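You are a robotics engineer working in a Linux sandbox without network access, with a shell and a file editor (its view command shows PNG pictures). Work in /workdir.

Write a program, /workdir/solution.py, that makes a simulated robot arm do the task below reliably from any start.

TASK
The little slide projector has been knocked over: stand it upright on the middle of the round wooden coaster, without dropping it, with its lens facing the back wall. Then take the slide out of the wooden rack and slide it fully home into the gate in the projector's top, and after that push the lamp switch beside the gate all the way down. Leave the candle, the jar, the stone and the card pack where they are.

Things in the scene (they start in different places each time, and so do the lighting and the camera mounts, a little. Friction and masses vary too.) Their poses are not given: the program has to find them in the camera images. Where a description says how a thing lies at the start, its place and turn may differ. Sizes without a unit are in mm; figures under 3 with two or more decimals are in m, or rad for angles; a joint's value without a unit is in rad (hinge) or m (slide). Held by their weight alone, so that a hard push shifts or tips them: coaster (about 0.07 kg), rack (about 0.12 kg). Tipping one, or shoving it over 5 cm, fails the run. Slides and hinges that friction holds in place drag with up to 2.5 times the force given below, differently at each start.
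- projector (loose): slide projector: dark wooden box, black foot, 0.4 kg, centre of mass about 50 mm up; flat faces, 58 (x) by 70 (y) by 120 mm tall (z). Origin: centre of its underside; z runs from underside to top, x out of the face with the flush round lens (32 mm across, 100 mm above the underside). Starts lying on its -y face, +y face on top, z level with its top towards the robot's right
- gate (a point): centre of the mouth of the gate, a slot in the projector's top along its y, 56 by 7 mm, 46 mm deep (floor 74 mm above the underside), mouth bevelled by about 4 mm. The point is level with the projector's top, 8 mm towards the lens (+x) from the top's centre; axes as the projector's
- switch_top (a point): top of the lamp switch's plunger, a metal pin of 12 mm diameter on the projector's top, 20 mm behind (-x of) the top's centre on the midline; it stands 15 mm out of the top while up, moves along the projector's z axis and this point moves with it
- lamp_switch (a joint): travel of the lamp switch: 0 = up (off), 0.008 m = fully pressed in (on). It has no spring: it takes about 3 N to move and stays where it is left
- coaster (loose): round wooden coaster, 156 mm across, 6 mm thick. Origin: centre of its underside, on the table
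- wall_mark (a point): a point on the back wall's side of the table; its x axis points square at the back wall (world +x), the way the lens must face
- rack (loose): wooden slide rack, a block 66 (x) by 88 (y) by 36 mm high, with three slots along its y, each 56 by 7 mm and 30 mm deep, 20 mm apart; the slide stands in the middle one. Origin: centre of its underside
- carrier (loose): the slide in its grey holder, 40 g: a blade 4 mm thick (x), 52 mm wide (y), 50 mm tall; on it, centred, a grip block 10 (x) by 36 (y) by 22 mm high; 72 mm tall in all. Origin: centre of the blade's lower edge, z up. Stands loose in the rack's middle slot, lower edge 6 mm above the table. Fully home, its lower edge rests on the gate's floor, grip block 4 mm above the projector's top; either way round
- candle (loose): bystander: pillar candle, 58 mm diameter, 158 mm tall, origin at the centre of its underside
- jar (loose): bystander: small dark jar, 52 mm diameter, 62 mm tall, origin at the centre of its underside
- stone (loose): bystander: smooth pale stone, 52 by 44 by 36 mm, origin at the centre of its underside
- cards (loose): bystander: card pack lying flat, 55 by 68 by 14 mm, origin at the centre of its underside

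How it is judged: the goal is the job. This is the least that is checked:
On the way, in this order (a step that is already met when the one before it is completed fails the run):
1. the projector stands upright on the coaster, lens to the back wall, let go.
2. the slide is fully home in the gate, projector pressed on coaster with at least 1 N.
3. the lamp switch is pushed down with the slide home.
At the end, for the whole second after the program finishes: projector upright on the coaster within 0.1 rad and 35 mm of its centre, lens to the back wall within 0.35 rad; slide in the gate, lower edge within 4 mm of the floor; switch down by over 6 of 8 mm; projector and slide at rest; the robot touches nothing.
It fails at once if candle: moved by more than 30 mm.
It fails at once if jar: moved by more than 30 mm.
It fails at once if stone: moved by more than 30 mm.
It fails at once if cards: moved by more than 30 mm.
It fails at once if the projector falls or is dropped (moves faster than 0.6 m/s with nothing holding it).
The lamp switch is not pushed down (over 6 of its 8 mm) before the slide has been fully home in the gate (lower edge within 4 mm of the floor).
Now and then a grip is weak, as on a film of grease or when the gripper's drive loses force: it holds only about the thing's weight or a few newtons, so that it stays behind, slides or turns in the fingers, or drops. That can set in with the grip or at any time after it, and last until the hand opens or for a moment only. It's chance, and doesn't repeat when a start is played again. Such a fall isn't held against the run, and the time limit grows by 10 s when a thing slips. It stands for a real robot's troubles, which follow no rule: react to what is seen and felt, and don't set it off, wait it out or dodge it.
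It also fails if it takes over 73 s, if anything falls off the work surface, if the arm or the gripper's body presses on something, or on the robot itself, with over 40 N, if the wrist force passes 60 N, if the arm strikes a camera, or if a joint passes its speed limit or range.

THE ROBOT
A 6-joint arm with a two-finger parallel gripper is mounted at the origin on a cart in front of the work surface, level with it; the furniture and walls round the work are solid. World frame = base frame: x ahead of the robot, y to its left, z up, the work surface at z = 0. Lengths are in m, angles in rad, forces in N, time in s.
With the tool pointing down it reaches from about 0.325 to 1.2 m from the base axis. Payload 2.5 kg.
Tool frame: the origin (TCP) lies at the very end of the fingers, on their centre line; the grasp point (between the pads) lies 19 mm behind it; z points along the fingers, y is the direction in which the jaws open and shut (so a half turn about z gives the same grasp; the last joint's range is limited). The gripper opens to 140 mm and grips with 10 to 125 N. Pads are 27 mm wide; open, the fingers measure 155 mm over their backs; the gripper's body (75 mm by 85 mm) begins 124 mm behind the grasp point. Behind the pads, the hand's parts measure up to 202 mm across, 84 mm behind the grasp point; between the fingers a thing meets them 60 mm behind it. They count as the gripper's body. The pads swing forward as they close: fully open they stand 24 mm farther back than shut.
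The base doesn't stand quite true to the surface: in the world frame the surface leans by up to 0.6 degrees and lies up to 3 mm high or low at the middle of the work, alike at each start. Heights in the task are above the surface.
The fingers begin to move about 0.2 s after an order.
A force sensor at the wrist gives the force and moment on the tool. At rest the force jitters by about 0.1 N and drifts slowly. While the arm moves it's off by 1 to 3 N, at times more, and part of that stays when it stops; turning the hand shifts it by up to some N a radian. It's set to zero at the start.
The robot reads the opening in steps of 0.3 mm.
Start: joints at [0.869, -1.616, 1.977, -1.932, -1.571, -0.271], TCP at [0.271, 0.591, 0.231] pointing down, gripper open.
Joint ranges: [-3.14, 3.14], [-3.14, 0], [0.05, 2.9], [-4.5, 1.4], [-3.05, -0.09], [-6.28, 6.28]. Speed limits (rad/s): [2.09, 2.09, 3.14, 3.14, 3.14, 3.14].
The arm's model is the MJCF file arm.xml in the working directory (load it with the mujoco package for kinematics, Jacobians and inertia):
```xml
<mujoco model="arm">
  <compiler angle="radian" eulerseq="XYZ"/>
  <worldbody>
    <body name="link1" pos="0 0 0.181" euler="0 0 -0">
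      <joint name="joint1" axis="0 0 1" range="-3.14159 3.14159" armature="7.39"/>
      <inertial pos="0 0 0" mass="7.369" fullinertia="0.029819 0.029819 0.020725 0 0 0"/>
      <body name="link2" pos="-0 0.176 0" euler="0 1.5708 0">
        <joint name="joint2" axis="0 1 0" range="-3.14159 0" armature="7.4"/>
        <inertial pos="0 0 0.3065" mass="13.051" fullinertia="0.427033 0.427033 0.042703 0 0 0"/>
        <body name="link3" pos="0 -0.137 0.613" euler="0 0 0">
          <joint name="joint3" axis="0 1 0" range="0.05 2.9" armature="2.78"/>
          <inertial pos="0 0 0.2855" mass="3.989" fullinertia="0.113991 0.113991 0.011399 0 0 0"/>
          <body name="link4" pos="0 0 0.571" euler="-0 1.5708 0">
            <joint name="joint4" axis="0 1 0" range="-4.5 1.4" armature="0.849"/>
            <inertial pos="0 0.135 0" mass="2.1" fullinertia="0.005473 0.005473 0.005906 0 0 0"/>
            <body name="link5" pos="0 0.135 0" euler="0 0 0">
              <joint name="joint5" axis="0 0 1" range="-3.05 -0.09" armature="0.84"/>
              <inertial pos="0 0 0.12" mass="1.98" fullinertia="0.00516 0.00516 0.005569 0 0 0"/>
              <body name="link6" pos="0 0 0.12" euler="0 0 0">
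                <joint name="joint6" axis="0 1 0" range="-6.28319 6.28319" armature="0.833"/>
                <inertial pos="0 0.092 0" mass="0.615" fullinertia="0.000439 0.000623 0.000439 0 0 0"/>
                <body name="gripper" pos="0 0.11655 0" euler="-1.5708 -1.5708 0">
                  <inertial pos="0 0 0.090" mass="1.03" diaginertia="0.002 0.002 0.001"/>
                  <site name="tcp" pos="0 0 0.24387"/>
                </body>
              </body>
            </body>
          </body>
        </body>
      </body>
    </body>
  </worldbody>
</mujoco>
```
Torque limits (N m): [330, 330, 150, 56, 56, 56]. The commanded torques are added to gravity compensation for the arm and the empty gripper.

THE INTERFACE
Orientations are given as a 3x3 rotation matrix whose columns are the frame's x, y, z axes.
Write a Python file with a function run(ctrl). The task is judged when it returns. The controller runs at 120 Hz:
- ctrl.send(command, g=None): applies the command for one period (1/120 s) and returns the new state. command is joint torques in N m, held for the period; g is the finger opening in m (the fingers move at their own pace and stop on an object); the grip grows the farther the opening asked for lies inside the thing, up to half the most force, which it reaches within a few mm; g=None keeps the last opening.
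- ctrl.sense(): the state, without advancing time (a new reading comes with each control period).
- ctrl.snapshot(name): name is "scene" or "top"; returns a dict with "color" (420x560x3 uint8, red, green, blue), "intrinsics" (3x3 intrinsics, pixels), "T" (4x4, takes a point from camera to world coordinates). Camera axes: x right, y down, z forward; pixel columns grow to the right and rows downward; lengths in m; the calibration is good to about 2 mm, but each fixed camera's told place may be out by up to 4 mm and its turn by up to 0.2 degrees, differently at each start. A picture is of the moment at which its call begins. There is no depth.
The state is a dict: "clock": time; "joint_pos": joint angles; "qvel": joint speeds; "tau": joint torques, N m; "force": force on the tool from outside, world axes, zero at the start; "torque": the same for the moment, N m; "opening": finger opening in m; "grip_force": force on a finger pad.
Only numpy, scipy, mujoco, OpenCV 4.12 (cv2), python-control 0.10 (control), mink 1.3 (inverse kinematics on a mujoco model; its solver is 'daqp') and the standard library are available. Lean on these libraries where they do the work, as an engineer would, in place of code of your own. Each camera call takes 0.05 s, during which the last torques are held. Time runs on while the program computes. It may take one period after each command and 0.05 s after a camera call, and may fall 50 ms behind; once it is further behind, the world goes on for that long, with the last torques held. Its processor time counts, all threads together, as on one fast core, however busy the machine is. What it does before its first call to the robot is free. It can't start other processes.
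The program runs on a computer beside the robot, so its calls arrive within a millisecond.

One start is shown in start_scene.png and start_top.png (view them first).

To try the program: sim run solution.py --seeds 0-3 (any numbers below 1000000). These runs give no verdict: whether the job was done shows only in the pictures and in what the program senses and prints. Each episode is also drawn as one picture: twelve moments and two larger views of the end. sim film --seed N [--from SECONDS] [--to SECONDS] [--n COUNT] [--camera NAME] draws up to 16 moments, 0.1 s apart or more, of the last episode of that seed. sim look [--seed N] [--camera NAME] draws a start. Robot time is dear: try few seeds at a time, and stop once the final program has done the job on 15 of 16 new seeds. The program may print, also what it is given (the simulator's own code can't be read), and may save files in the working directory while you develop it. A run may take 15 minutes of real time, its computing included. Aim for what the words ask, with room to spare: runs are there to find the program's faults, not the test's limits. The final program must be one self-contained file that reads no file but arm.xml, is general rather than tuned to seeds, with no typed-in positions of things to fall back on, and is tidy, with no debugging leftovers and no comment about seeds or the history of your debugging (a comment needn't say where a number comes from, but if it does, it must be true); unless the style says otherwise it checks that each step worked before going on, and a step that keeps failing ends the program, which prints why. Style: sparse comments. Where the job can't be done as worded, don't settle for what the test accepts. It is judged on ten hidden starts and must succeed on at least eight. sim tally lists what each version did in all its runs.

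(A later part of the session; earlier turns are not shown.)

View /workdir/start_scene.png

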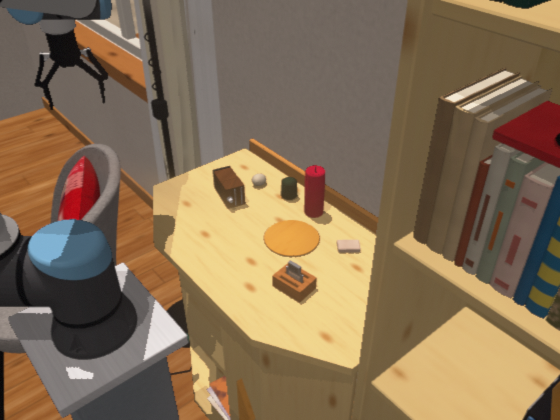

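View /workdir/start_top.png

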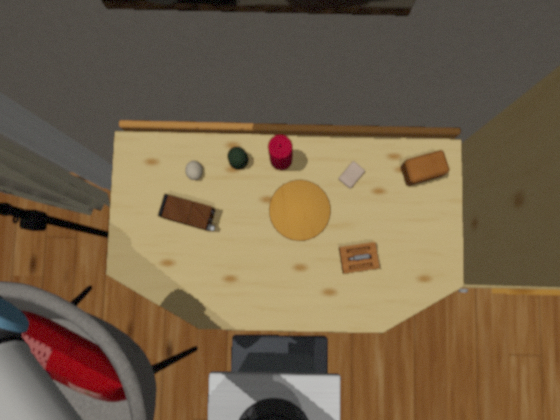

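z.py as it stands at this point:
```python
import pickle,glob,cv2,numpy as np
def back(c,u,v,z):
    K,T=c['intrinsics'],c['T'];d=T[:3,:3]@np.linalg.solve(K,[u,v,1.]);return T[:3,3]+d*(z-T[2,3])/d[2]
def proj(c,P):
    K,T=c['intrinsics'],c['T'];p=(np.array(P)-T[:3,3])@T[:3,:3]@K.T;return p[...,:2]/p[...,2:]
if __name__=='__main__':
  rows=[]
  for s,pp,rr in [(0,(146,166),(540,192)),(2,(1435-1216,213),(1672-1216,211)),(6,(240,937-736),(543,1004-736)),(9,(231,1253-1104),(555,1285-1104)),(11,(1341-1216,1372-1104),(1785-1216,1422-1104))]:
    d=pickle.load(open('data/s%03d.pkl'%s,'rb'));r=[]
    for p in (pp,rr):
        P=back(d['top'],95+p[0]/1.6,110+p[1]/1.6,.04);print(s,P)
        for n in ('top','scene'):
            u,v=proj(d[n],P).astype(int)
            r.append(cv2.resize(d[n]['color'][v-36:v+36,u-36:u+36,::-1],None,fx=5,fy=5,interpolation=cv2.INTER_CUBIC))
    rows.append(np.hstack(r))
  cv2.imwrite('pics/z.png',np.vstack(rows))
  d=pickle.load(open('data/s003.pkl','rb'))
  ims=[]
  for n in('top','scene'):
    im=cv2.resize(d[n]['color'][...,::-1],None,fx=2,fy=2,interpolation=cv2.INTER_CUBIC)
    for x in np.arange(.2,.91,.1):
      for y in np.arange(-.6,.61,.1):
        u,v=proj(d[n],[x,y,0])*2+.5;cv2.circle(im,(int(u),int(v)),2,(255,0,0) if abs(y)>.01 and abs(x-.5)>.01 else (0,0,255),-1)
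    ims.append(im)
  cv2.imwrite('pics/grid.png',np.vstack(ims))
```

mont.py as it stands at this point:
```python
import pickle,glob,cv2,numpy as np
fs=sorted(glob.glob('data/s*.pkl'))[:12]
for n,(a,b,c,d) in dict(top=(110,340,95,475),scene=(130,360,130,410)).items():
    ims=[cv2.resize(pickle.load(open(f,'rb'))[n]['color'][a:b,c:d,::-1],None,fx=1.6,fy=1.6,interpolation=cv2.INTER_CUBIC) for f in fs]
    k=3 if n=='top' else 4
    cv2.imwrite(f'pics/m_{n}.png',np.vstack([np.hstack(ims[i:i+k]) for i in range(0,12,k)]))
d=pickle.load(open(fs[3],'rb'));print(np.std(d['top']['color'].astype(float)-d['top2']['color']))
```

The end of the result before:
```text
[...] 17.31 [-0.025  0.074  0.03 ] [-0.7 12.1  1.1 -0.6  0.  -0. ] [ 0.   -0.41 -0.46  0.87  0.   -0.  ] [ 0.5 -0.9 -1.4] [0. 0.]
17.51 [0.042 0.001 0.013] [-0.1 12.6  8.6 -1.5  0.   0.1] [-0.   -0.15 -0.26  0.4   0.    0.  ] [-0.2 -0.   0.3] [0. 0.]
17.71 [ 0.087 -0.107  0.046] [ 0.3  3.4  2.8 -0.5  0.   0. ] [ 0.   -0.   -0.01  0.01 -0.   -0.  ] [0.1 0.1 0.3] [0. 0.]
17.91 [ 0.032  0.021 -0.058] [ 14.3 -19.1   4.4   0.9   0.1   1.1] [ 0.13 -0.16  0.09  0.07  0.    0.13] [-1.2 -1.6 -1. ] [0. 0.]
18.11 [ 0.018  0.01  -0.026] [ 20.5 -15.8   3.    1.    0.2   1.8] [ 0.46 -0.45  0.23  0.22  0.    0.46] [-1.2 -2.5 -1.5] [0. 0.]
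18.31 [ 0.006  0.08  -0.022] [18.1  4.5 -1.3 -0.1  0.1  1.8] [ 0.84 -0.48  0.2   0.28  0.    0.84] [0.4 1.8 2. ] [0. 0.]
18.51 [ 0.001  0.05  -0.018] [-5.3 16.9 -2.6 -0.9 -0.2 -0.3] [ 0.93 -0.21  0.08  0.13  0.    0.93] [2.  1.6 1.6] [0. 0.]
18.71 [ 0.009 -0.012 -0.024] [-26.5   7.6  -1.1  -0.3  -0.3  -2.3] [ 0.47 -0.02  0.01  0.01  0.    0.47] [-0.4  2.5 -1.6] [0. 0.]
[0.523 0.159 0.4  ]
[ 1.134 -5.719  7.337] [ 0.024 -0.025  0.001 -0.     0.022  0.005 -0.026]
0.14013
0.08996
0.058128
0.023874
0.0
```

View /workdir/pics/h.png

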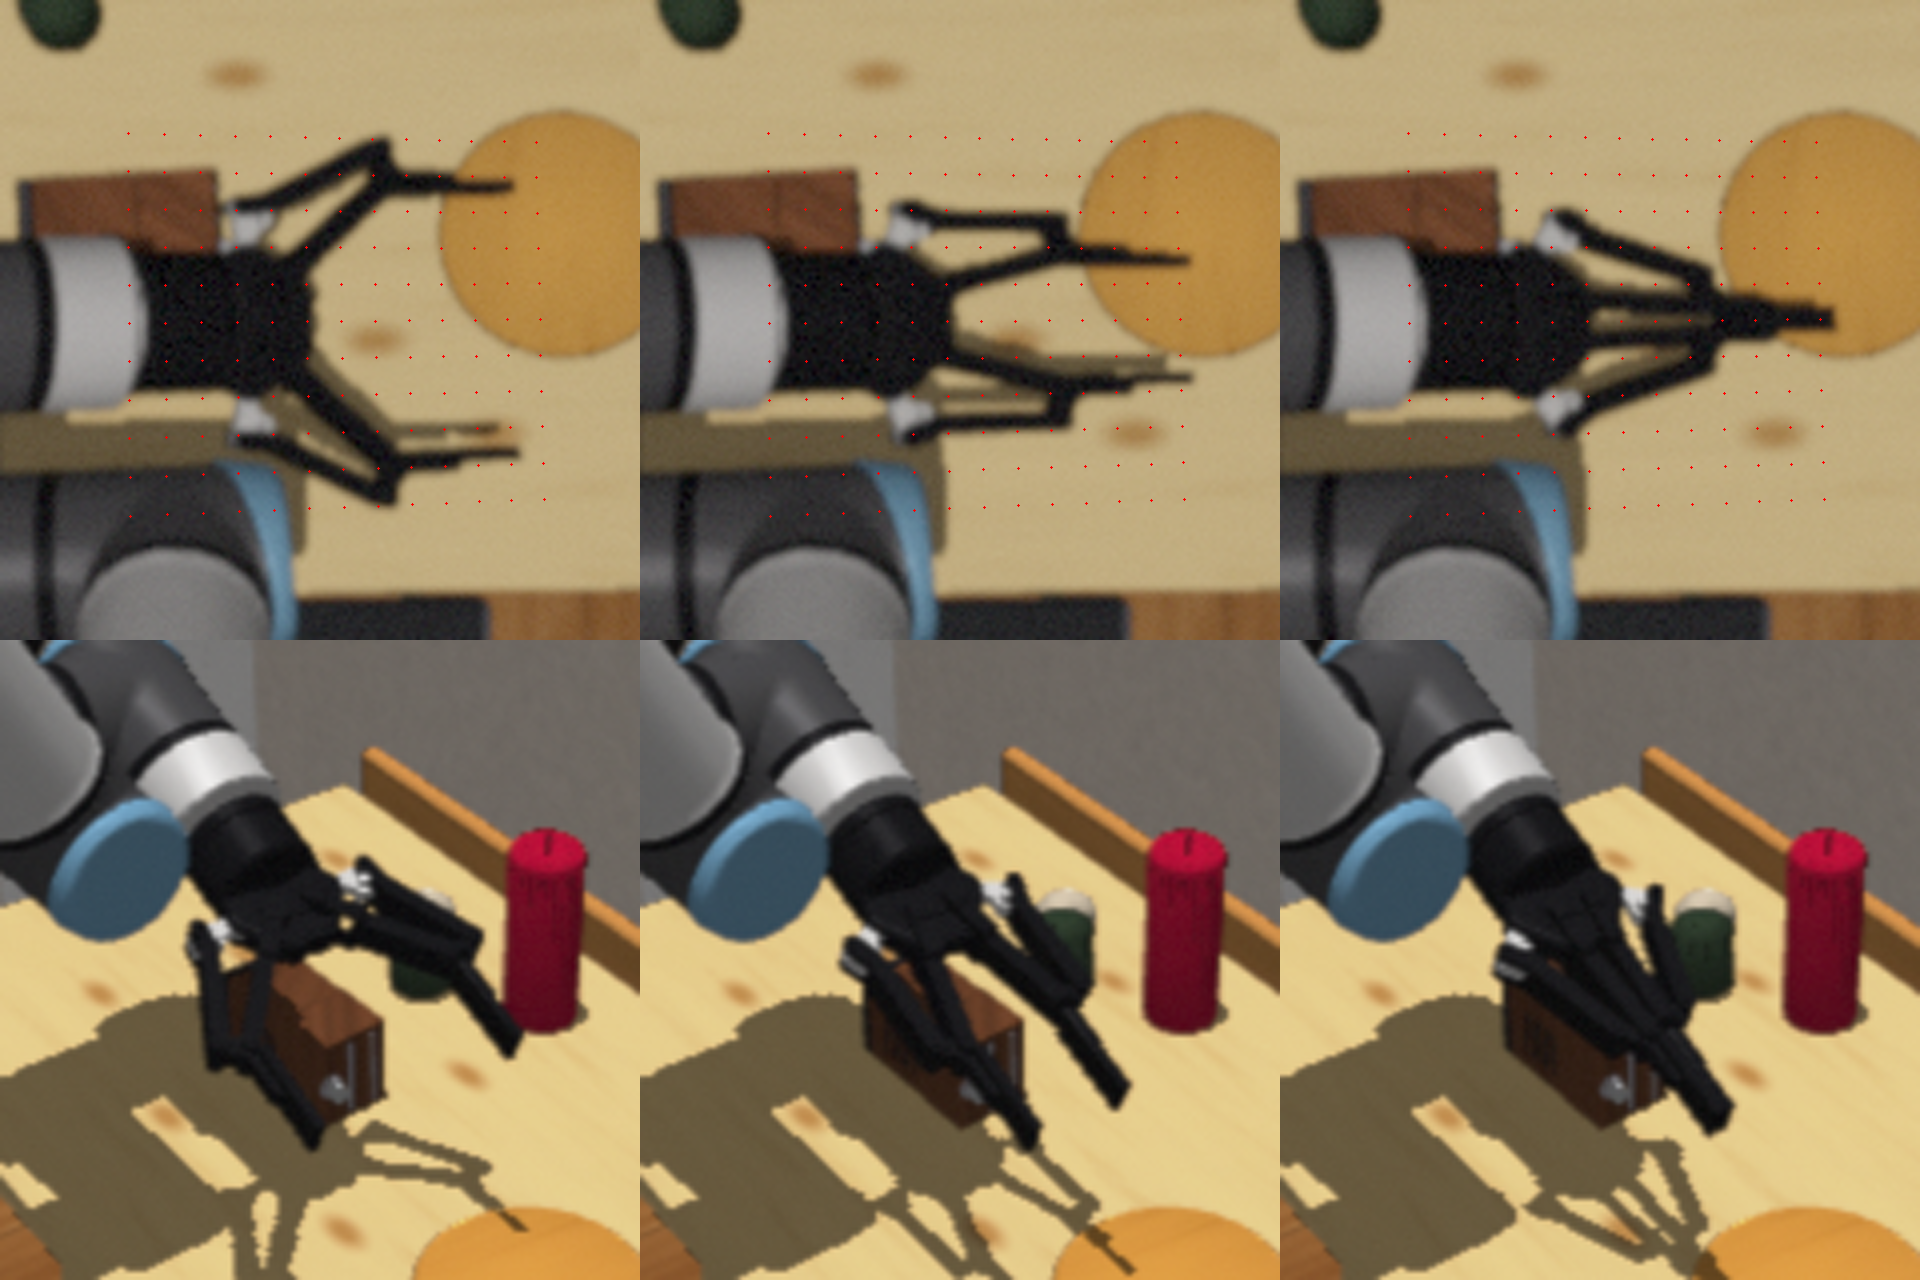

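```bash
cd /workdir; cat > c1.py <<'E'
import pickle,glob,cv2,numpy as np
from z import proj
import matplotlib; matplotlib.use('Agg'); import matplotlib.pyplot as plt
X,Y=np.meshgrid(np.arange(.76,.24,-.0025),np.arange(.44,-.49,-.0025),indexing='ij')
fig,ax=plt.subplots(7,4,figsize=(20,19))
for r,s in enumerate([1,4,5,6,9,11,13]):
    c=pickle.load(open('data/s%03d.pkl'%s,'rb'))['top']
    uv=proj(c,np.dstack([X,Y,0*X])).astype('f')
    im=cv2.remap(cv2.GaussianBlur(c['color'].astype('f'),(0,0),.7),uv,None,cv2.INTER_LINEAR)
    t=np.median(im.reshape(-1,3),0);print(s,t)
    n=np.log((im+5)/(t+5))
    ax[r,0].imshow(im/255)
    ax[r,1].imshow(n[...,0]-n[...,1],vmin=-.3,vmax=.7,cmap='nipy_spectral')
    ax[r,2].imshow(n[...,2]-n[...,1],vmin=-.6,vmax=.6,cmap='nipy_spectral')
    ax[r,3].imshow(n[...,1],vmin=-2,vmax=0.5,cmap='nipy_spectral')
for a in ax.ravel():a.axis('off')
for i in(1,2,3):plt.colorbar(ax[0,i].images[0],ax=ax[0,i])
plt.tight_layout(pad=.1);plt.savefig('pics/c.png',dpi=95)
E
python c1.py; python -c "import mujoco,scipy;print(mujoco.__version__,scipy.__version__)"
```

View /workdir/pics/c.png

```text
1 [180.62119  158.16092  108.627426]
4 [174.79303 174.36493 127.65819]
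5 [174.78806 174.74094 125.96288]
6 [159.7891  156.03505 115.01515]
9 [185.04828 171.47112 123.05925]
11 [175.10794 154.58627 110.56407]
13 [173.3805  155.06923 110.79622]
3.10.0 1.16.1
```

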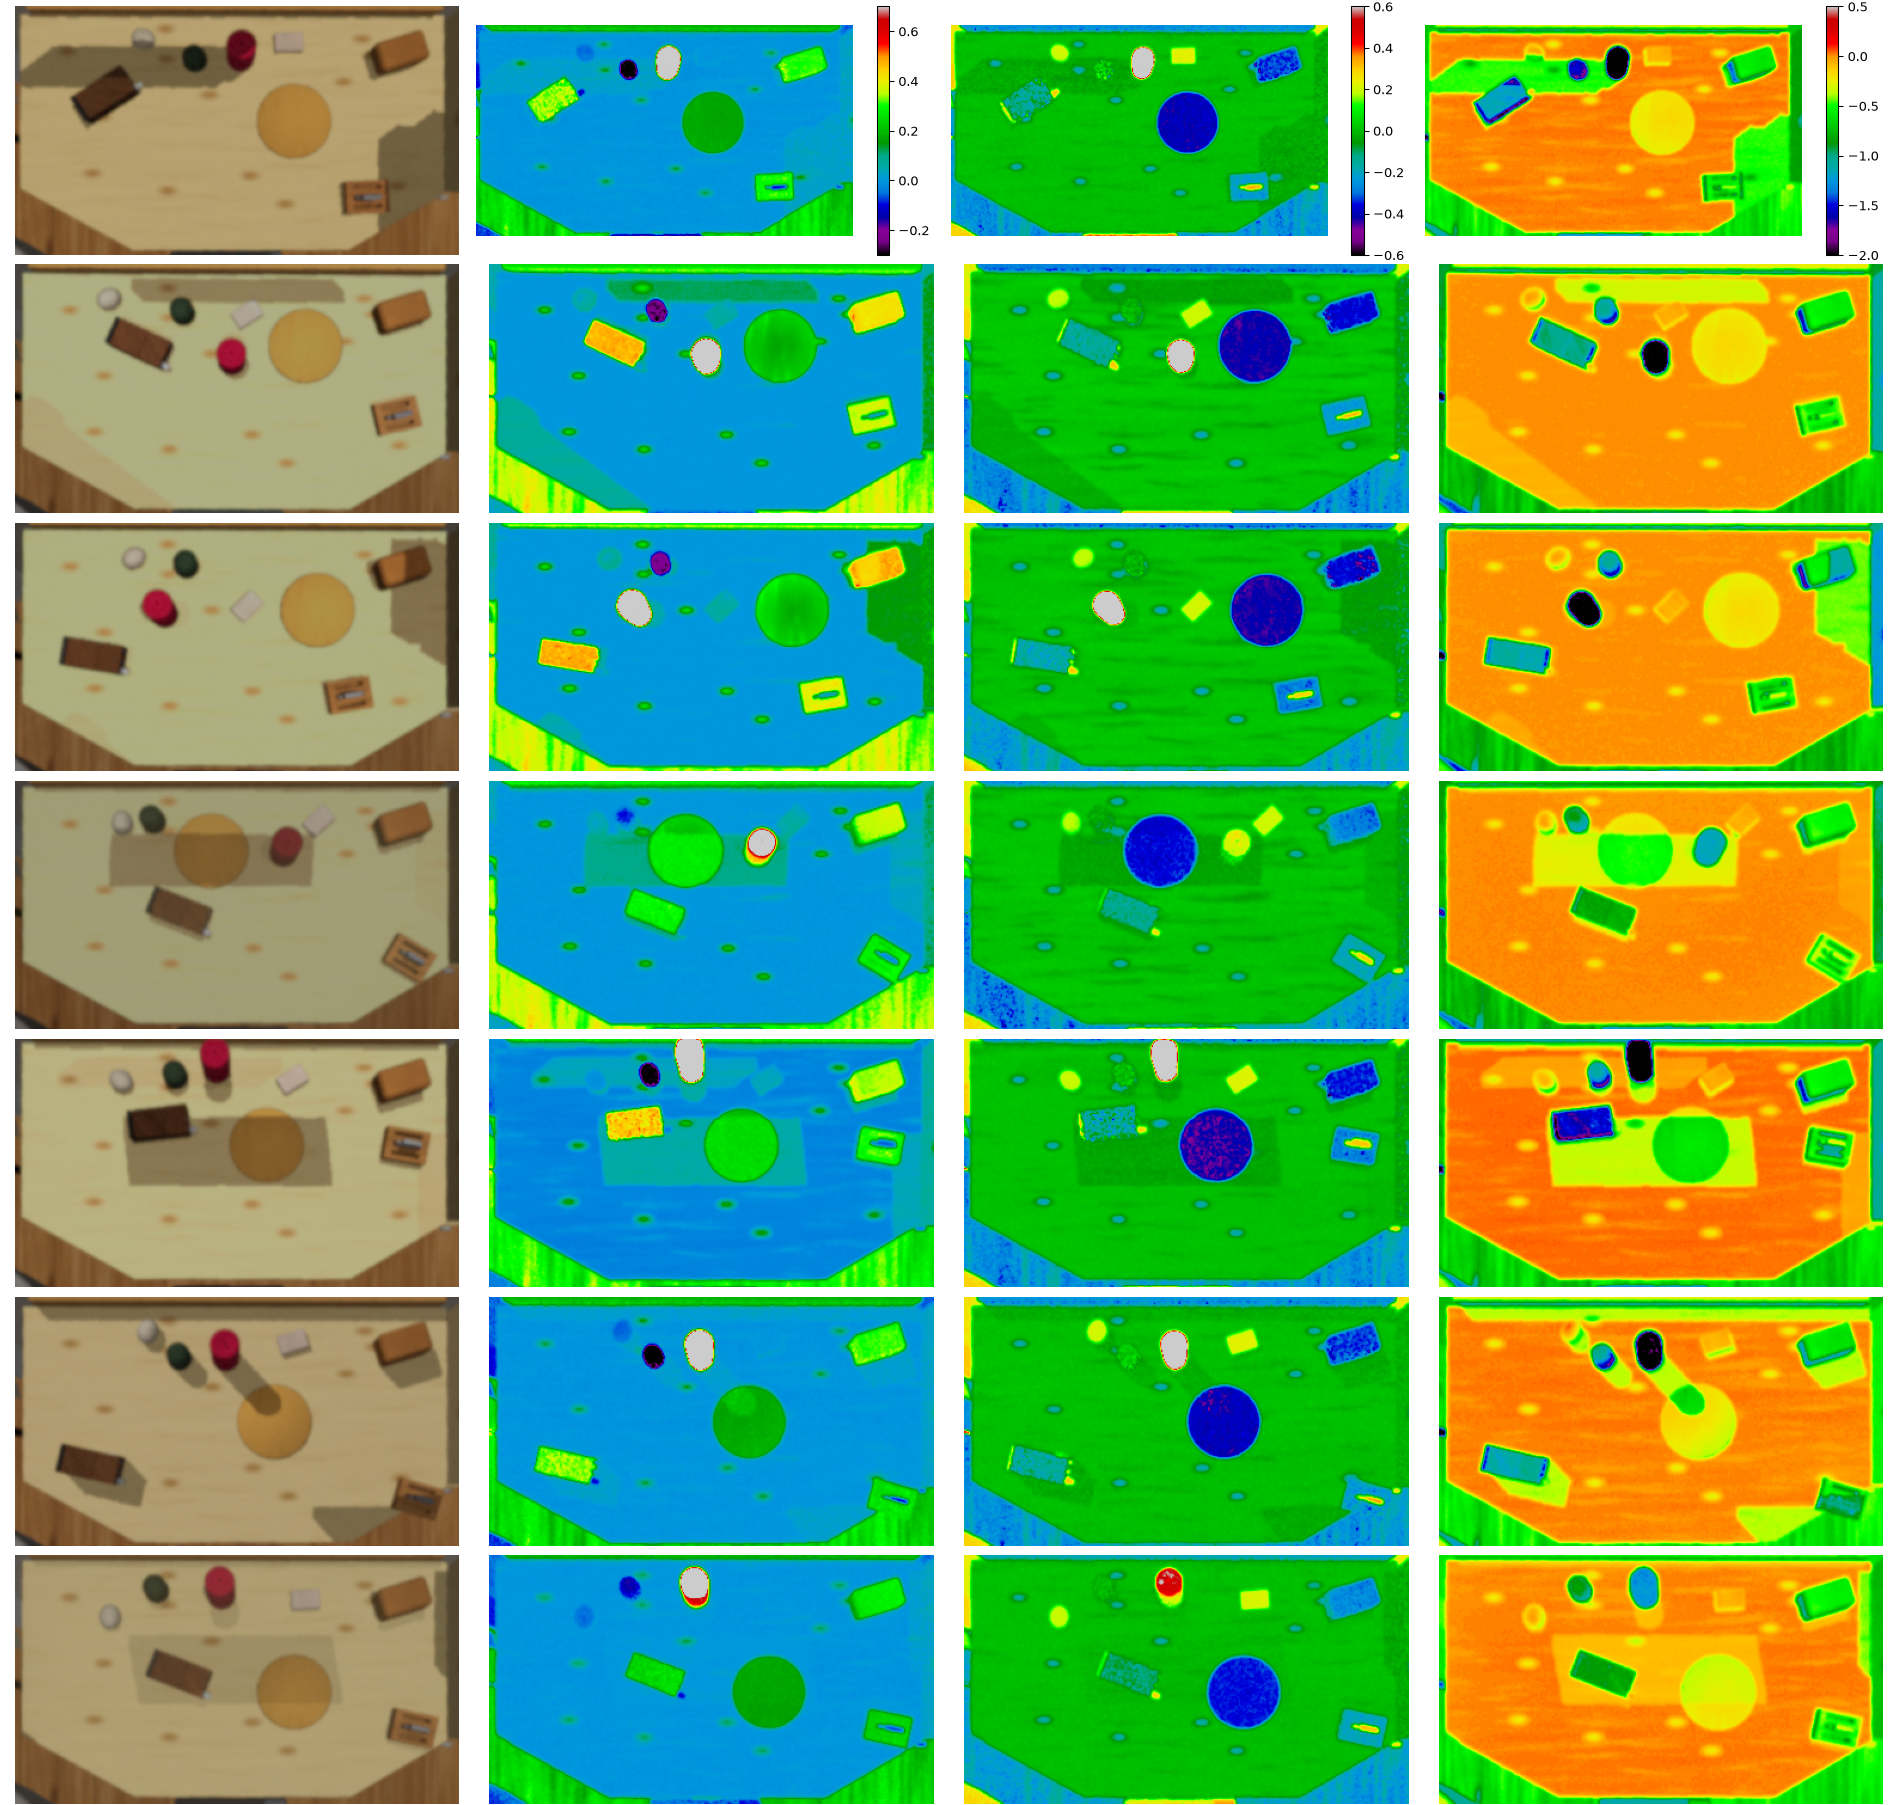

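```bash
cd /workdir; mkdir -p src; cat > src/a_head.py <<'E'
"""Stand the slide projector on the coaster, put the slide into its gate, press the lamp switch.

All poses are 4x4 matrices in the frame of the work surface.
"""
import itertools
import time
from collections import namedtuple

import cv2
import mujoco
import numpy as np
from scipy.interpolate import CubicSpline
from scipy.optimize import least_squares
from scipy.spatial.transform import Rotation

cv2.setNumThreads(1)
X, Y, Z = np.eye(3)


def shift(x=0.0, y=0.0, z=0.0):
    T = np.eye(4)
    T[:3, 3] = x, y, z
    return T


def turn(axis, angle):
    T = np.eye(4)
    T[:3, :3] = cv2.Rodrigues(np.asarray(axis, float) * angle)[0]
    return T


def apply(T, points):
    return points @ T[:3, :3].T + T[:3, 3]


def about(point, T):
    return shift(*point) @ T @ shift(*-np.asarray(point))


def rotvec(T):
    return Rotation.from_matrix(T[:3, :3]).as_rotvec()


def heading(v):
    return np.arctan2(v[1], v[0])


inv = np.linalg.inv
norm = np.linalg.norm


class Failure(Exception):
    """A step did not work."""


# ---------------------------------------------------------------- the cell

# The base frame seen from the work surface, whose lean and height were measured by touch.
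BASE = inv(shift(0.5, 0, 0.0012) @ turn(Y, 0.0057) @ turn(X, 0.0073) @ shift(-0.5))
TABLE = np.array([[.75, .42, 0], [.385, .42, 0], [.255, .19, 0],
                  [.255, -.275, 0], [.375, -.47, 0], [.75, -.47, 0]])

# An upright prism: a rectangle (half sizes hx, hy) grown by a radius.
Prism = namedtuple("Prism", "x y yaw hx hy radius top")
FLOOR = Prism(0, 0, 0, 2, 2, 0, 0)
FURNITURE = [Prism(1.26, 0, 0, .5, 2, 0, 2),  # back wall
             Prism(.87, -.975, 0, .5, .5, 0, 2),  # bookcase
             Prism(.95, .94, 0, .5, .5, 0, 2),  # lamp pole and curtain
             Prism(.67, -.375, .33, .03, .06, 0, .06)]  # fixed box in the corner

COASTER_RADIUS, COASTER_TOP = 0.078, 0.006
GATE = shift(0.008, 0, 0.074)  # the slide, fully home, in the projector's frame
GATE_DEPTH, SLIDE_TOP = 0.046, 0.072
SWITCH = shift(-0.020, 0, 0.135)
SWITCH_TRAVEL = 0.008


E
cat > src/b_vision.py <<'E'
# ---------------------------------------------------------------- vision

# Colours relative to the table's.
DARK, BLACK, METAL = (.42, .26, .24), (.1, .11, .15), (.65, .75, 1.1)
WOOD, GREY, GLASS, FILM = (.85, .6, .45), (.45, .52, .75), (.2, .25, .4), (.55, .55, .6)
Part = namedtuple("Part", "quads normals colour span")


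def box(lo, hi, colour, only=None):
    """A box given in mm; with `only`, just that face of it, as a marking."""
    lo, hi = np.array(lo) / 1e3, np.array(hi) / 1e3
    quads, normals = [], []
    for k, side in itertools.product(range(3), (-1, 1)):
        normal = side * np.eye(3)[k]
        if only is None or normal @ only > 0:
            signs = np.roll([[side, -1, -side], [side, 1, -side], [side, 1, side], [side, -1, side]], k, 1)
            quads.append((lo + hi) / 2 + signs * (hi - lo) / 2)
            normals.append(normal)
    return Part(np.array(quads), np.array(normals), colour, (lo[2], hi[2]))


def corners(parts):
    return np.unique(np.concatenate([p.quads.reshape(-1, 3) for p in parts]), axis=0)


# Parts are stacked along z; a marking comes before the box that bears it.
PROJECTOR = [box((-25.5, -5.5, 120), (-14.5, 5.5, 135), METAL),
             box((-1.5, -35, 6), (1, 35, 120), METAL, Z), box((15, -35, 6), (17.5, 35, 120), METAL, Z),
             box((-29, -14, 86), (29, 14, 114), GLASS, X)._replace(span=(.006, .12)),
             box((-29, -35, 6), (29, 35, 120), DARK), box((-29, -35, 0), (29, 35, 6), BLACK)]
BLOCK = box((-5, -18, 50), (5, 18, 72), GREY)
SLIDE = [BLOCK, *(box((-2, -18, 10), (2, 18, 42), FILM, s * X)._replace(span=(0, .05)) for s in (1, -1)),
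         box((-2, -26, 0), (2, 26, 50), GREY)]
SLIDE_IN_RACK = [BLOCK, box((-2, -26, 30), (2, 26, 50), GREY)]
RACK = [*(box((x - 3.5, -28, 0), (x + 3.5, 28, 36), DARK, Z) for x in (-20, 0, 20)),
        box((-33, -44, 0), (33, 44, 36), WOOD)]
PROJECTOR_HULL, SLIDE_HULL, RACK_HULL = corners(PROJECTOR[-2:]), corners(SLIDE), corners(RACK)
PROJECTOR_CENTRE, SLIDE_CENTRE = np.array([0, 0, .06]), np.array([0, 0, .036])


def resting(attitude, hull):
    """The pose, turned by `attitude`, in which a thing rests on z = 0, centred on the origin."""
    points = apply(attitude, hull)
    middle = (points.min(0) + points.max(0)) / 2
    return shift(-middle[0], -middle[1], -points[:, 2].min()) @ attitude


UPRIGHT = np.eye(4)
ON_SIDE = resting(turn(X, np.pi / 2), PROJECTOR_HULL)
ON_BACK = resting(turn(Y, -np.pi / 2), PROJECTOR_HULL)
FLAT = resting(turn(Y, -np.pi / 2 + 0.06), SLIDE_HULL)
HALF_TURNS = [np.eye(4)] + [about(PROJECTOR_CENTRE, turn(axis, np.pi)) for axis in (X, Y, Z)]


def slid(pose, x):
    """`pose` moved on the table by x[0], x[1] (mm) and turned on the spot by x[2] (degrees)."""
    return shift(x[0] / 1e3, x[1] / 1e3) @ about(pose[:3, 3], turn(Z, np.radians(x[2]))) @ pose


def cylinder(radius, height):
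    a = np.linspace(0, 2 * np.pi, 32, endpoint=False)
    return np.array([(radius * np.cos(t), radius * np.sin(t), z) for t in a for z in (0, height)])


class View:
    """One picture. `tick` is called often during long computations to keep the arm served."""

    # Brightness counts less than hue, so that shadows disturb little.
    WEIGH = np.array([[.1, .1, .1], [1, -1, 0], [0, -1, 1]], np.float32).T

    def __init__(self, shot, offset, blur, tick):
        self.K, self.T = shot["intrinsics"], shift(*offset) @ BASE @ shot["T"]
        self.to_camera, self.blur, self.tick = inv(self.T), blur, tick
        image = shot["color"].astype(np.float32)
        self.shape = image.shape[:2]
        self.table = self.outline(TABLE)
        self.hidden = np.zeros(self.shape, bool)
        image /= np.median(image[::3, ::3][self.table[::3, ::3]], axis=0)
        haze = np.percentile(cv2.blur(image[..., 1], (3, 3))[::2, ::2], 0.2)
        self.image = np.maximum(image - haze, 0) / (1 - haze)
        tick()
        r, self.light, b = cv2.split(np.log(cv2.GaussianBlur(self.image, (0, 0), 0.7) + 0.06))
        self.red, self.blue = r - self.light, b - self.light
        tick()

    def project(self, points):
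        p = apply(self.to_camera, np.asarray(points)) @ self.K.T
        return p[..., :2] / p[..., 2:]

    def ground(self, pixel, z):
        ray = self.T[:3, :3] @ np.linalg.solve(self.K, [*pixel, 1.0])
        return self.T[:3, 3] + ray * (z - self.T[2, 3]) / ray[2]

    def outline(self, points, grow=0):
        mask = np.zeros(self.shape, np.uint8)
        hull = cv2.convexHull(np.round(self.project(points) * 16).astype(np.int32))
        cv2.fillConvexPoly(mask, hull, 1, shift=4)
        if grow:
            cv2.polylines(mask, [hull], True, 1, 2 * grow, shift=4)
        return mask > 0

    def hide(self, centres, radii):
        """Leave out what lies behind these spheres."""
        mask = np.zeros(self.shape, np.uint8)
        depths = apply(self.to_camera, centres)[:, 2]
        for (u, v), r in zip(self.project(centres), radii * self.K[0, 0] / depths):
            cv2.circle(mask, (round(u), round(v)), int(r + 2.5), 1, -1)
        self.hidden |= mask > 0

    def densest(self, mask, size, z):
        density = cv2.blur((mask & self.table).astype(np.float32), (size, size))
        return self.ground(cv2.minMaxLoc(cv2.blur(density, (size, size)))[3], z)

    def match(self, evidence, hull, attitude, near, yaws=(0,), reach=14):
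        """Best pose near a point for a silhouette; evidence is 1 for the thing, -1 against it."""
        u, v = np.round(self.project(near)).astype(int)
        half = int(np.ptp(self.project(hull + near), axis=0).max() * .7) + 8
        size = half + reach
        patch = cv2.getRectSubPix(np.float32(evidence), (2 * size + 1,) * 2, (int(u), int(v)))
        best = -np.inf, None
        for yaw in yaws:
            pose = shift(*near[:2]) @ turn(Z, yaw) @ attitude
            shape = self.outline(apply(pose, hull)).view(np.uint8)
            shape = np.float32(cv2.getRectSubPix(shape, (2 * half + 1,) * 2, (int(u), int(v))))
            _, score, _, at = cv2.minMaxLoc(cv2.matchTemplate(patch, shape, cv2.TM_CCORR))
            if score > best[0]:
                move = self.ground((u + at[0] - reach, v + at[1] - reach), near[2]) - self.ground((u, v), near[2])
                best = score, shift(*move) @ pose, score / shape.sum()
            self.tick()
        return best

    def render(self, bodies, pixels):
        """Blurred share of each pixel that each visible face covers; bodies are listed front first."""
        quads, counts, colours = [], [], []
        for parts, pose in bodies:
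            eye = (self.T[:3, 3] - pose[:3, 3]) @ pose[:3, :3]
            for part in sorted(parts, key=lambda p: abs(np.clip(eye[2], *p.span) - eye[2])):
                seen = ((eye - part.quads[:, 0]) * part.normals).sum(1) > 0
                quads.append(apply(pose, part.quads[seen]))
                counts.append(seen.sum())
                colours += [part.colour] * counts[-1]
        uv = self.project(np.concatenate(quads))
        edge = np.roll(uv, -1, 1) - uv
        normal = edge[..., ::-1] * (1, -1) / (norm(edge, axis=2, keepdims=True) + 1e-9)
        lines = np.float32(np.dstack([normal, -(normal * uv).sum(2)]) * 0.85 / self.blur)
        t = np.tanh(lines @ pixels)
        cover = np.maximum(t[:, 0] + t[:, 2], 0) * np.maximum(t[:, 1] + t[:, 3], 0) / 4
        rest = np.ones(pixels.shape[1], np.float32)
        for faces in np.split(cover, np.cumsum(counts)[:-1]):
            faces *= rest
            rest = np.maximum(rest - faces.sum(0), 0)
        return cover, rest, np.float32(colours)

    def sample(self, bodies, grow):
        """The pixels round the bodies, their colours, and a guess at what lies behind them."""
        points = [apply(pose, part.quads.reshape(-1, 3)) for parts, pose in bodies for part in parts]
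        mask = self.outline(np.concatenate(points), grow)
        u, v, w, h = cv2.boundingRect(mask.view(np.uint8))
        u, v = max(u - 8, 0), max(v - 8, 0)
        window = np.s_[v:v + h + 16, u:u + w + 16]
        image, mask, hidden = self.image[window], mask[window], self.hidden[window]
        known = np.dstack([image, np.ones_like(image[..., 0])]) * ~(mask | hidden)[..., None]
        spread = cv2.GaussianBlur(known, (0, 0), 2) + 1e-3 * cv2.blur(known, (41, 41)) + 1e-9
        rows, cols = np.nonzero(mask & ~hidden)
        if len(rows) < 30:
            raise Failure("the cameras' view is blocked")
        pixels = np.float32([cols + u, rows + v, np.ones(len(rows))])
        return pixels, image[rows, cols], spread[rows, cols, :3] / spread[rows, cols, 3:]

    def explain(self, bodies, sample, weight=1.0, strict=False):
        """Colour errors per pixel. Each face takes its best colour, or only its best shade if `strict`."""
        pixels, seen, behind = sample
        cover, rest, colours = self.render(bodies, pixels)
        seen = seen - rest[:, None] * behind
        weighted = cover * weight
        found = np.linalg.solve(weighted @ cover.T + np.eye(len(cover), dtype=np.float32),
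                                weighted @ seen + 0.7 * colours)
        if strict:
            shade = (found * colours).sum(1) / (colours * colours).sum(1)
            found = colours * np.clip(shade, 0.25, 1.6)[:, None]
        self.tick()
        return (seen - cover.T @ found) @ self.WEIGH

    def fit(self, build, count, grows=(5, 3, 3)):
        """The `count` parameters (mm or degrees) for which the bodies build(x) match the picture."""
        x = np.zeros(count)
        for grow in grows:
            sample = self.sample(build(x), grow)
            weight = np.float32(1 / (1 + (self.explain(build(x), sample) ** 2).sum(1) / 0.12 ** 2))

            def errors(x):
                return np.float64(self.explain(build(x), sample, weight) * np.sqrt(weight)[:, None]).ravel()

            def slopes(x):
                base = errors(x)
                return np.transpose([(errors(x + step) - base) / 0.1 for step in 0.1 * np.eye(count)])

            x = least_squares(errors, x, slopes, method="lm", max_nfev=3, x_scale=1.0).x
        return x

    def gain(self, bodies):
        """How much better the bodies explain the picture than an empty table does."""
        sample = self.sample(bodies, 3)
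        misfit = [np.log1p((e ** 2).sum(1) / 0.08 ** 2).sum() for e in
                  ((sample[1] - sample[2]) @ self.WEIGH, self.explain(bodies, sample, strict=True))]
        return misfit[0] - misfit[1]

    def align(self, bodies):
        """The move across the line of sight that lays the bodies onto their picture."""
        def move(x):
            return shift(*self.T[:3, :2] @ x / 1e3)
        return move(self.fit(lambda x: [(parts, move(x) @ pose) for parts, pose in bodies], 2, (6, 3)))


def signed(mask):
    return np.where(mask, np.float32(1), np.float32(-1))


def find_round(top, mask, radius, height, name):
    near = top.densest(mask, int(radius * 600), height / 2)
    _, pose, share = top.match(signed(mask), cylinder(radius, height), UPRIGHT, near)
    if share < -0.2:
        raise Failure(f"cannot find the {name}")
    return pose[:2, 3]


def find_coaster(top):
    return find_round(top, (top.blue < -.27) & (top.red + top.blue < -.08), COASTER_RADIUS, COASTER_TOP, "coaster")


def find_bystanders(top, taken):
    """Prisms round candle, jar, stone and cards, grown for the camera's error."""
    candle = find_round(top, (top.red > .6) & (top.blue > .1), .029, .158, "candle")
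    jar = find_round(top, (top.red < .03) & (top.light < -.9) & ~taken, .026, .062, "jar")
    found = [Prism(*candle, 0, 0, 0, .037, .168), Prism(*jar, 0, 0, 0, .034, .066)]
    pale = (top.blue > .12) & (top.red < .25) & (top.light > -.9) & top.table & ~taken
    pale = cv2.morphologyEx(pale.view(np.uint8), cv2.MORPH_OPEN, np.ones((5, 5), np.uint8))
    for contour in cv2.findContours(pale, cv2.RETR_EXTERNAL, cv2.CHAIN_APPROX_SIMPLE)[0]:
        if cv2.contourArea(contour) > 80:
            a, b, c, _ = (top.ground(p, .02) for p in cv2.boxPoints(cv2.minAreaRect(contour)))
            found.append(Prism(*(a + c)[:2] / 2, heading(b - a), norm(b - a) / 2, norm(c - b) / 2, .008, .038))
    return found


def support(point, coaster):
    return COASTER_TOP if norm(point[:2] - coaster) < COASTER_RADIUS else 0.0


def find_projector(top, side, coaster, taken):
    dark = (top.red > .17) & (top.blue > -.3) & (top.blue < .15) & (top.light < -.85) & ~taken
    near = top.densest(dark, 25, .06)
    evidence = signed(dark) * np.where(top.table & ~taken, 1, 0.3)
    lift, yaws = shift(z=support(near, coaster)), np.radians(np.arange(0, 180, 10))
    rough = [top.match(evidence, PROJECTOR_HULL, lift @ attitude, near, yaws + yaw)
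             for attitude, yaw in ((ON_SIDE, 0), (ON_BACK, 0))]
    rough += [top.match(evidence, PROJECTOR_HULL, lift, near, yaws[:9] + yaw) for yaw in (-np.pi / 4, np.pi / 4)]
    most = max(score for score, _, _ in rough)
    if most < 200:
        raise Failure("cannot find the projector")
    options = []
    for score, pose, _ in rough:
        if score > 0.75 * most:
            pose = slid(pose, top.fit(lambda x: [(PROJECTOR[-2:], slid(pose, x))], 3, (4,)))
            move = side.align([(PROJECTOR[-2:], pose)])
            for variant in (pose @ half for half in HALF_TURNS):
                if variant[2, 2] > -.5:
                    gain = top.gain([(PROJECTOR, variant)]) + side.gain([(PROJECTOR, move @ variant)])
                    options.append((gain, variant))
    pose = max(options, key=lambda o: o[0])[1]
    return slid(pose, top.fit(lambda x: [(PROJECTOR, slid(pose, x))], 3, (3, 3)))


def is_wood(top):
    return (top.red > .15) & (top.blue < -.08) & (top.red + top.blue > -.1) & top.table


def is_grey(top):
    return (top.blue > .1) & (top.red < .25) & top.table


def spot_rack(top):
    """Roughly where the rack is: wood on all sides of a strip of grey."""
    wood = cv2.blur(np.float32(is_wood(top)), (23, 23))
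    grey = cv2.GaussianBlur(np.float32(is_grey(top) & (top.blue < .7)), (0, 0), 3)
    return top.ground(cv2.minMaxLoc(np.maximum(wood - .3, 0) * grey)[3], .06)


def find_rack(top, near):
    """The rack's pose, and the slide's if it stands in the rack."""
    evidence = signed(is_wood(top) | is_grey(top)) * np.where(top.table, 1, 0.3)
    _, rough, share = top.match(evidence, RACK_HULL, UPRIGHT, near, np.radians(np.arange(-90, 90, 6)))
    if share < 0.2:
        raise Failure("cannot find the rack")

    def build(x, slot=0.0):
        rack = slid(rough, x)
        return [(SLIDE_IN_RACK, rack @ shift(slot + x[3] / 1e3, x[4] / 1e3, .006)), (RACK, rack)]

    rough = slid(rough, top.fit(lambda x: build([*x, 0, 0]), 3, (4,)))
    slot = max((0, -.02, .02), key=lambda s: top.gain(build(np.zeros(5), s)))
    bodies = build(top.fit(lambda x: build(x, slot), 5, (3, 3)), slot)
    slide, rack = bodies[0][1], bodies[1][1]
    block = top.outline(apply(slide, BLOCK.quads[-1]))
    standing = (top.blue[block] > .1).mean() > .6 and top.gain(bodies) > top.gain(bodies[1:])
    return rack, slide if standing else None


E
cat > tv.py <<'E'
import pickle,glob,sys,time
exec(open('src/a_head.py').read()+open('src/b_vision.py').read())
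def draw(v,bodies,c,im):
    u,w=v.project(c).astype(int)
    im=cv2.resize(im[w-40:w+40,u-40:u+40,::-1],None,fx=4,fy=4,interpolation=cv2.INTER_CUBIC)
    for parts,pose in bodies:
        eye=apply(inv(pose),v.T[:3,3])
        for p in parts:
            for q,n in zip(p.quads,p.normals):
                if (eye-q[0])@n>0: cv2.polylines(im,[np.int32(((v.project(apply(pose,q))-[u-40,w-40])*4+1.5)*16)],True,(0,255,0),1,cv2.LINE_AA,4)
    return im
if __name__=='__main__':
  out=[]
  np.set_printoptions(precision=1,suppress=True,linewidth=200)
  for f in sorted(glob.glob('data/s*.pkl')):
    d=pickle.load(open(f,'rb'));t=time.process_time()
    top=View(d['top'],(0,0,0),.9,lambda:0);side=View(d['scene'],(0,0,0),.7,lambda:0)
    c=find_coaster(top);rack,slide=find_rack(top,spot_rack(top));t1=time.process_time()
    taken=top.outline(apply(rack,np.r_[RACK_HULL,SLIDE_HULL]),3)
    P=find_projector(top,side,c,taken)
    by=find_bystanders(top,taken|top.outline(apply(P,corners(PROJECTOR)),3))
    print(f,'%.2f %.2f'%(t1-t,time.process_time()-t1),c*1e3,'P',apply(P,PROJECTOR_CENTRE)*1e3,P[2,:3],round(np.degrees(heading(P[:3,0])),1),'rack',rack[:2,3]*1e3,round(np.degrees(heading(rack[:3,0])),1),(inv(rack)@slide)[:2,3]*1e3,len(by),np.array([b[:2] for b in by]).ravel()*100)
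    mv=side.align([(PROJECTOR,P)]);print('    ',mv[:3,3]*1e3)
    out.append(np.hstack([draw(top,[(PROJECTOR,P)],apply(P,PROJECTOR_CENTRE),d['top']['color']),draw(side,[(PROJECTOR,mv@P)],apply(P,PROJECTOR_CENTRE),d['scene']['color']),draw(top,[(RACK,rack),(SLIDE_IN_RACK,slide)],rack[:3,3],d['top']['color'])]))
  cv2.imwrite('pics/v.png',np.hstack([np.vstack(out[:7]),np.vstack(out[7:14])]))
E
OMP_NUM_THREADS=1 OPENBLAS_NUM_THREADS=1 python tv.py
```

View /workdir/pics/v.png

```text
data/s000.pkl 0.09 0.13 [518.  -81.9] P [559.7 261.3  35. ] [-0.  1. -0.] -24.0 rack [ 524.5 -345.2] 11.7 [0.3 0.5] 4 [ 66.5  -2.3  65.4   6.8  64.3  19.3  64.5 -21.5]
     [-1.9  1.9  0.4]
data/s001.pkl 0.09 0.16 [ 523.  -141.5] P [569.9 243.   35. ] [0. 1. 0.] 33.6 rack [ 363.4 -287.6] 3.6 [ 0.1 -2.2] 4 [ 65.7  -2.9  65.1   6.5  68.3 -13.1  69.   17. ]
     [ 4.4 -2.2  1.5]
data/s002.pkl 0.08 0.12 [630.6 -39.4] P [475.8 136.4  35. ] [-0.  1. -0.] -27.2 rack [ 470.  -229.4] 10.1 [0.7 1.4] 4 [ 55.2   7.   65.6  11.4  63.1  21.3  66.7 -17.4]
     [-3.8  2.4 -0.7]
data/s003.pkl 0.07 0.12 [ 477.4 -176. ] P [482.5  96.4  35. ] [0. 1. 0.] 2.5 rack [ 507.8 -364.4] -1.4 [ 0.7 -0. ] 4 [ 67.5   5.6  62.3  13.9  66.6  19.7  67.5 -16. ]
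     [-1.   1.1  0.3]
data/s004.pkl 0.07 0.12 [ 592.6 -165.9] P [589.6 173.1  35. ] [-0.  1. -0.] -25.0 rack [ 444.9 -351.3] 13.0 [-0.5  0.2] 4 [56.3 -1.3 66.4  9.1 65.5 -4.5 68.6 24.1]
     [-1.2  0.5 -0.5]
data/s005.pkl 0.08 0.11 [ 581.9 -191.9] P [478.3 266.7  35. ] [-0.  1. -0.] -9.2 rack [ 400.3 -253.5] 9.8 [-0.6 -0.3] 4 [57.4 13.  67.2  8.4 58.4 -4.5 68.3 18.8]
     [-0.3  0.1 -0.2]
Traceback (most recent call last):
  File "/workdir/tv.py", line 20, in <module>
    P=find_projector(top,side,c,taken)
  File "<string>", line 336, in find_projector
Failure: cannot find the projector
```

```text
The path /workdir/pics/v.png does not exist. Please provide a valid path.
```

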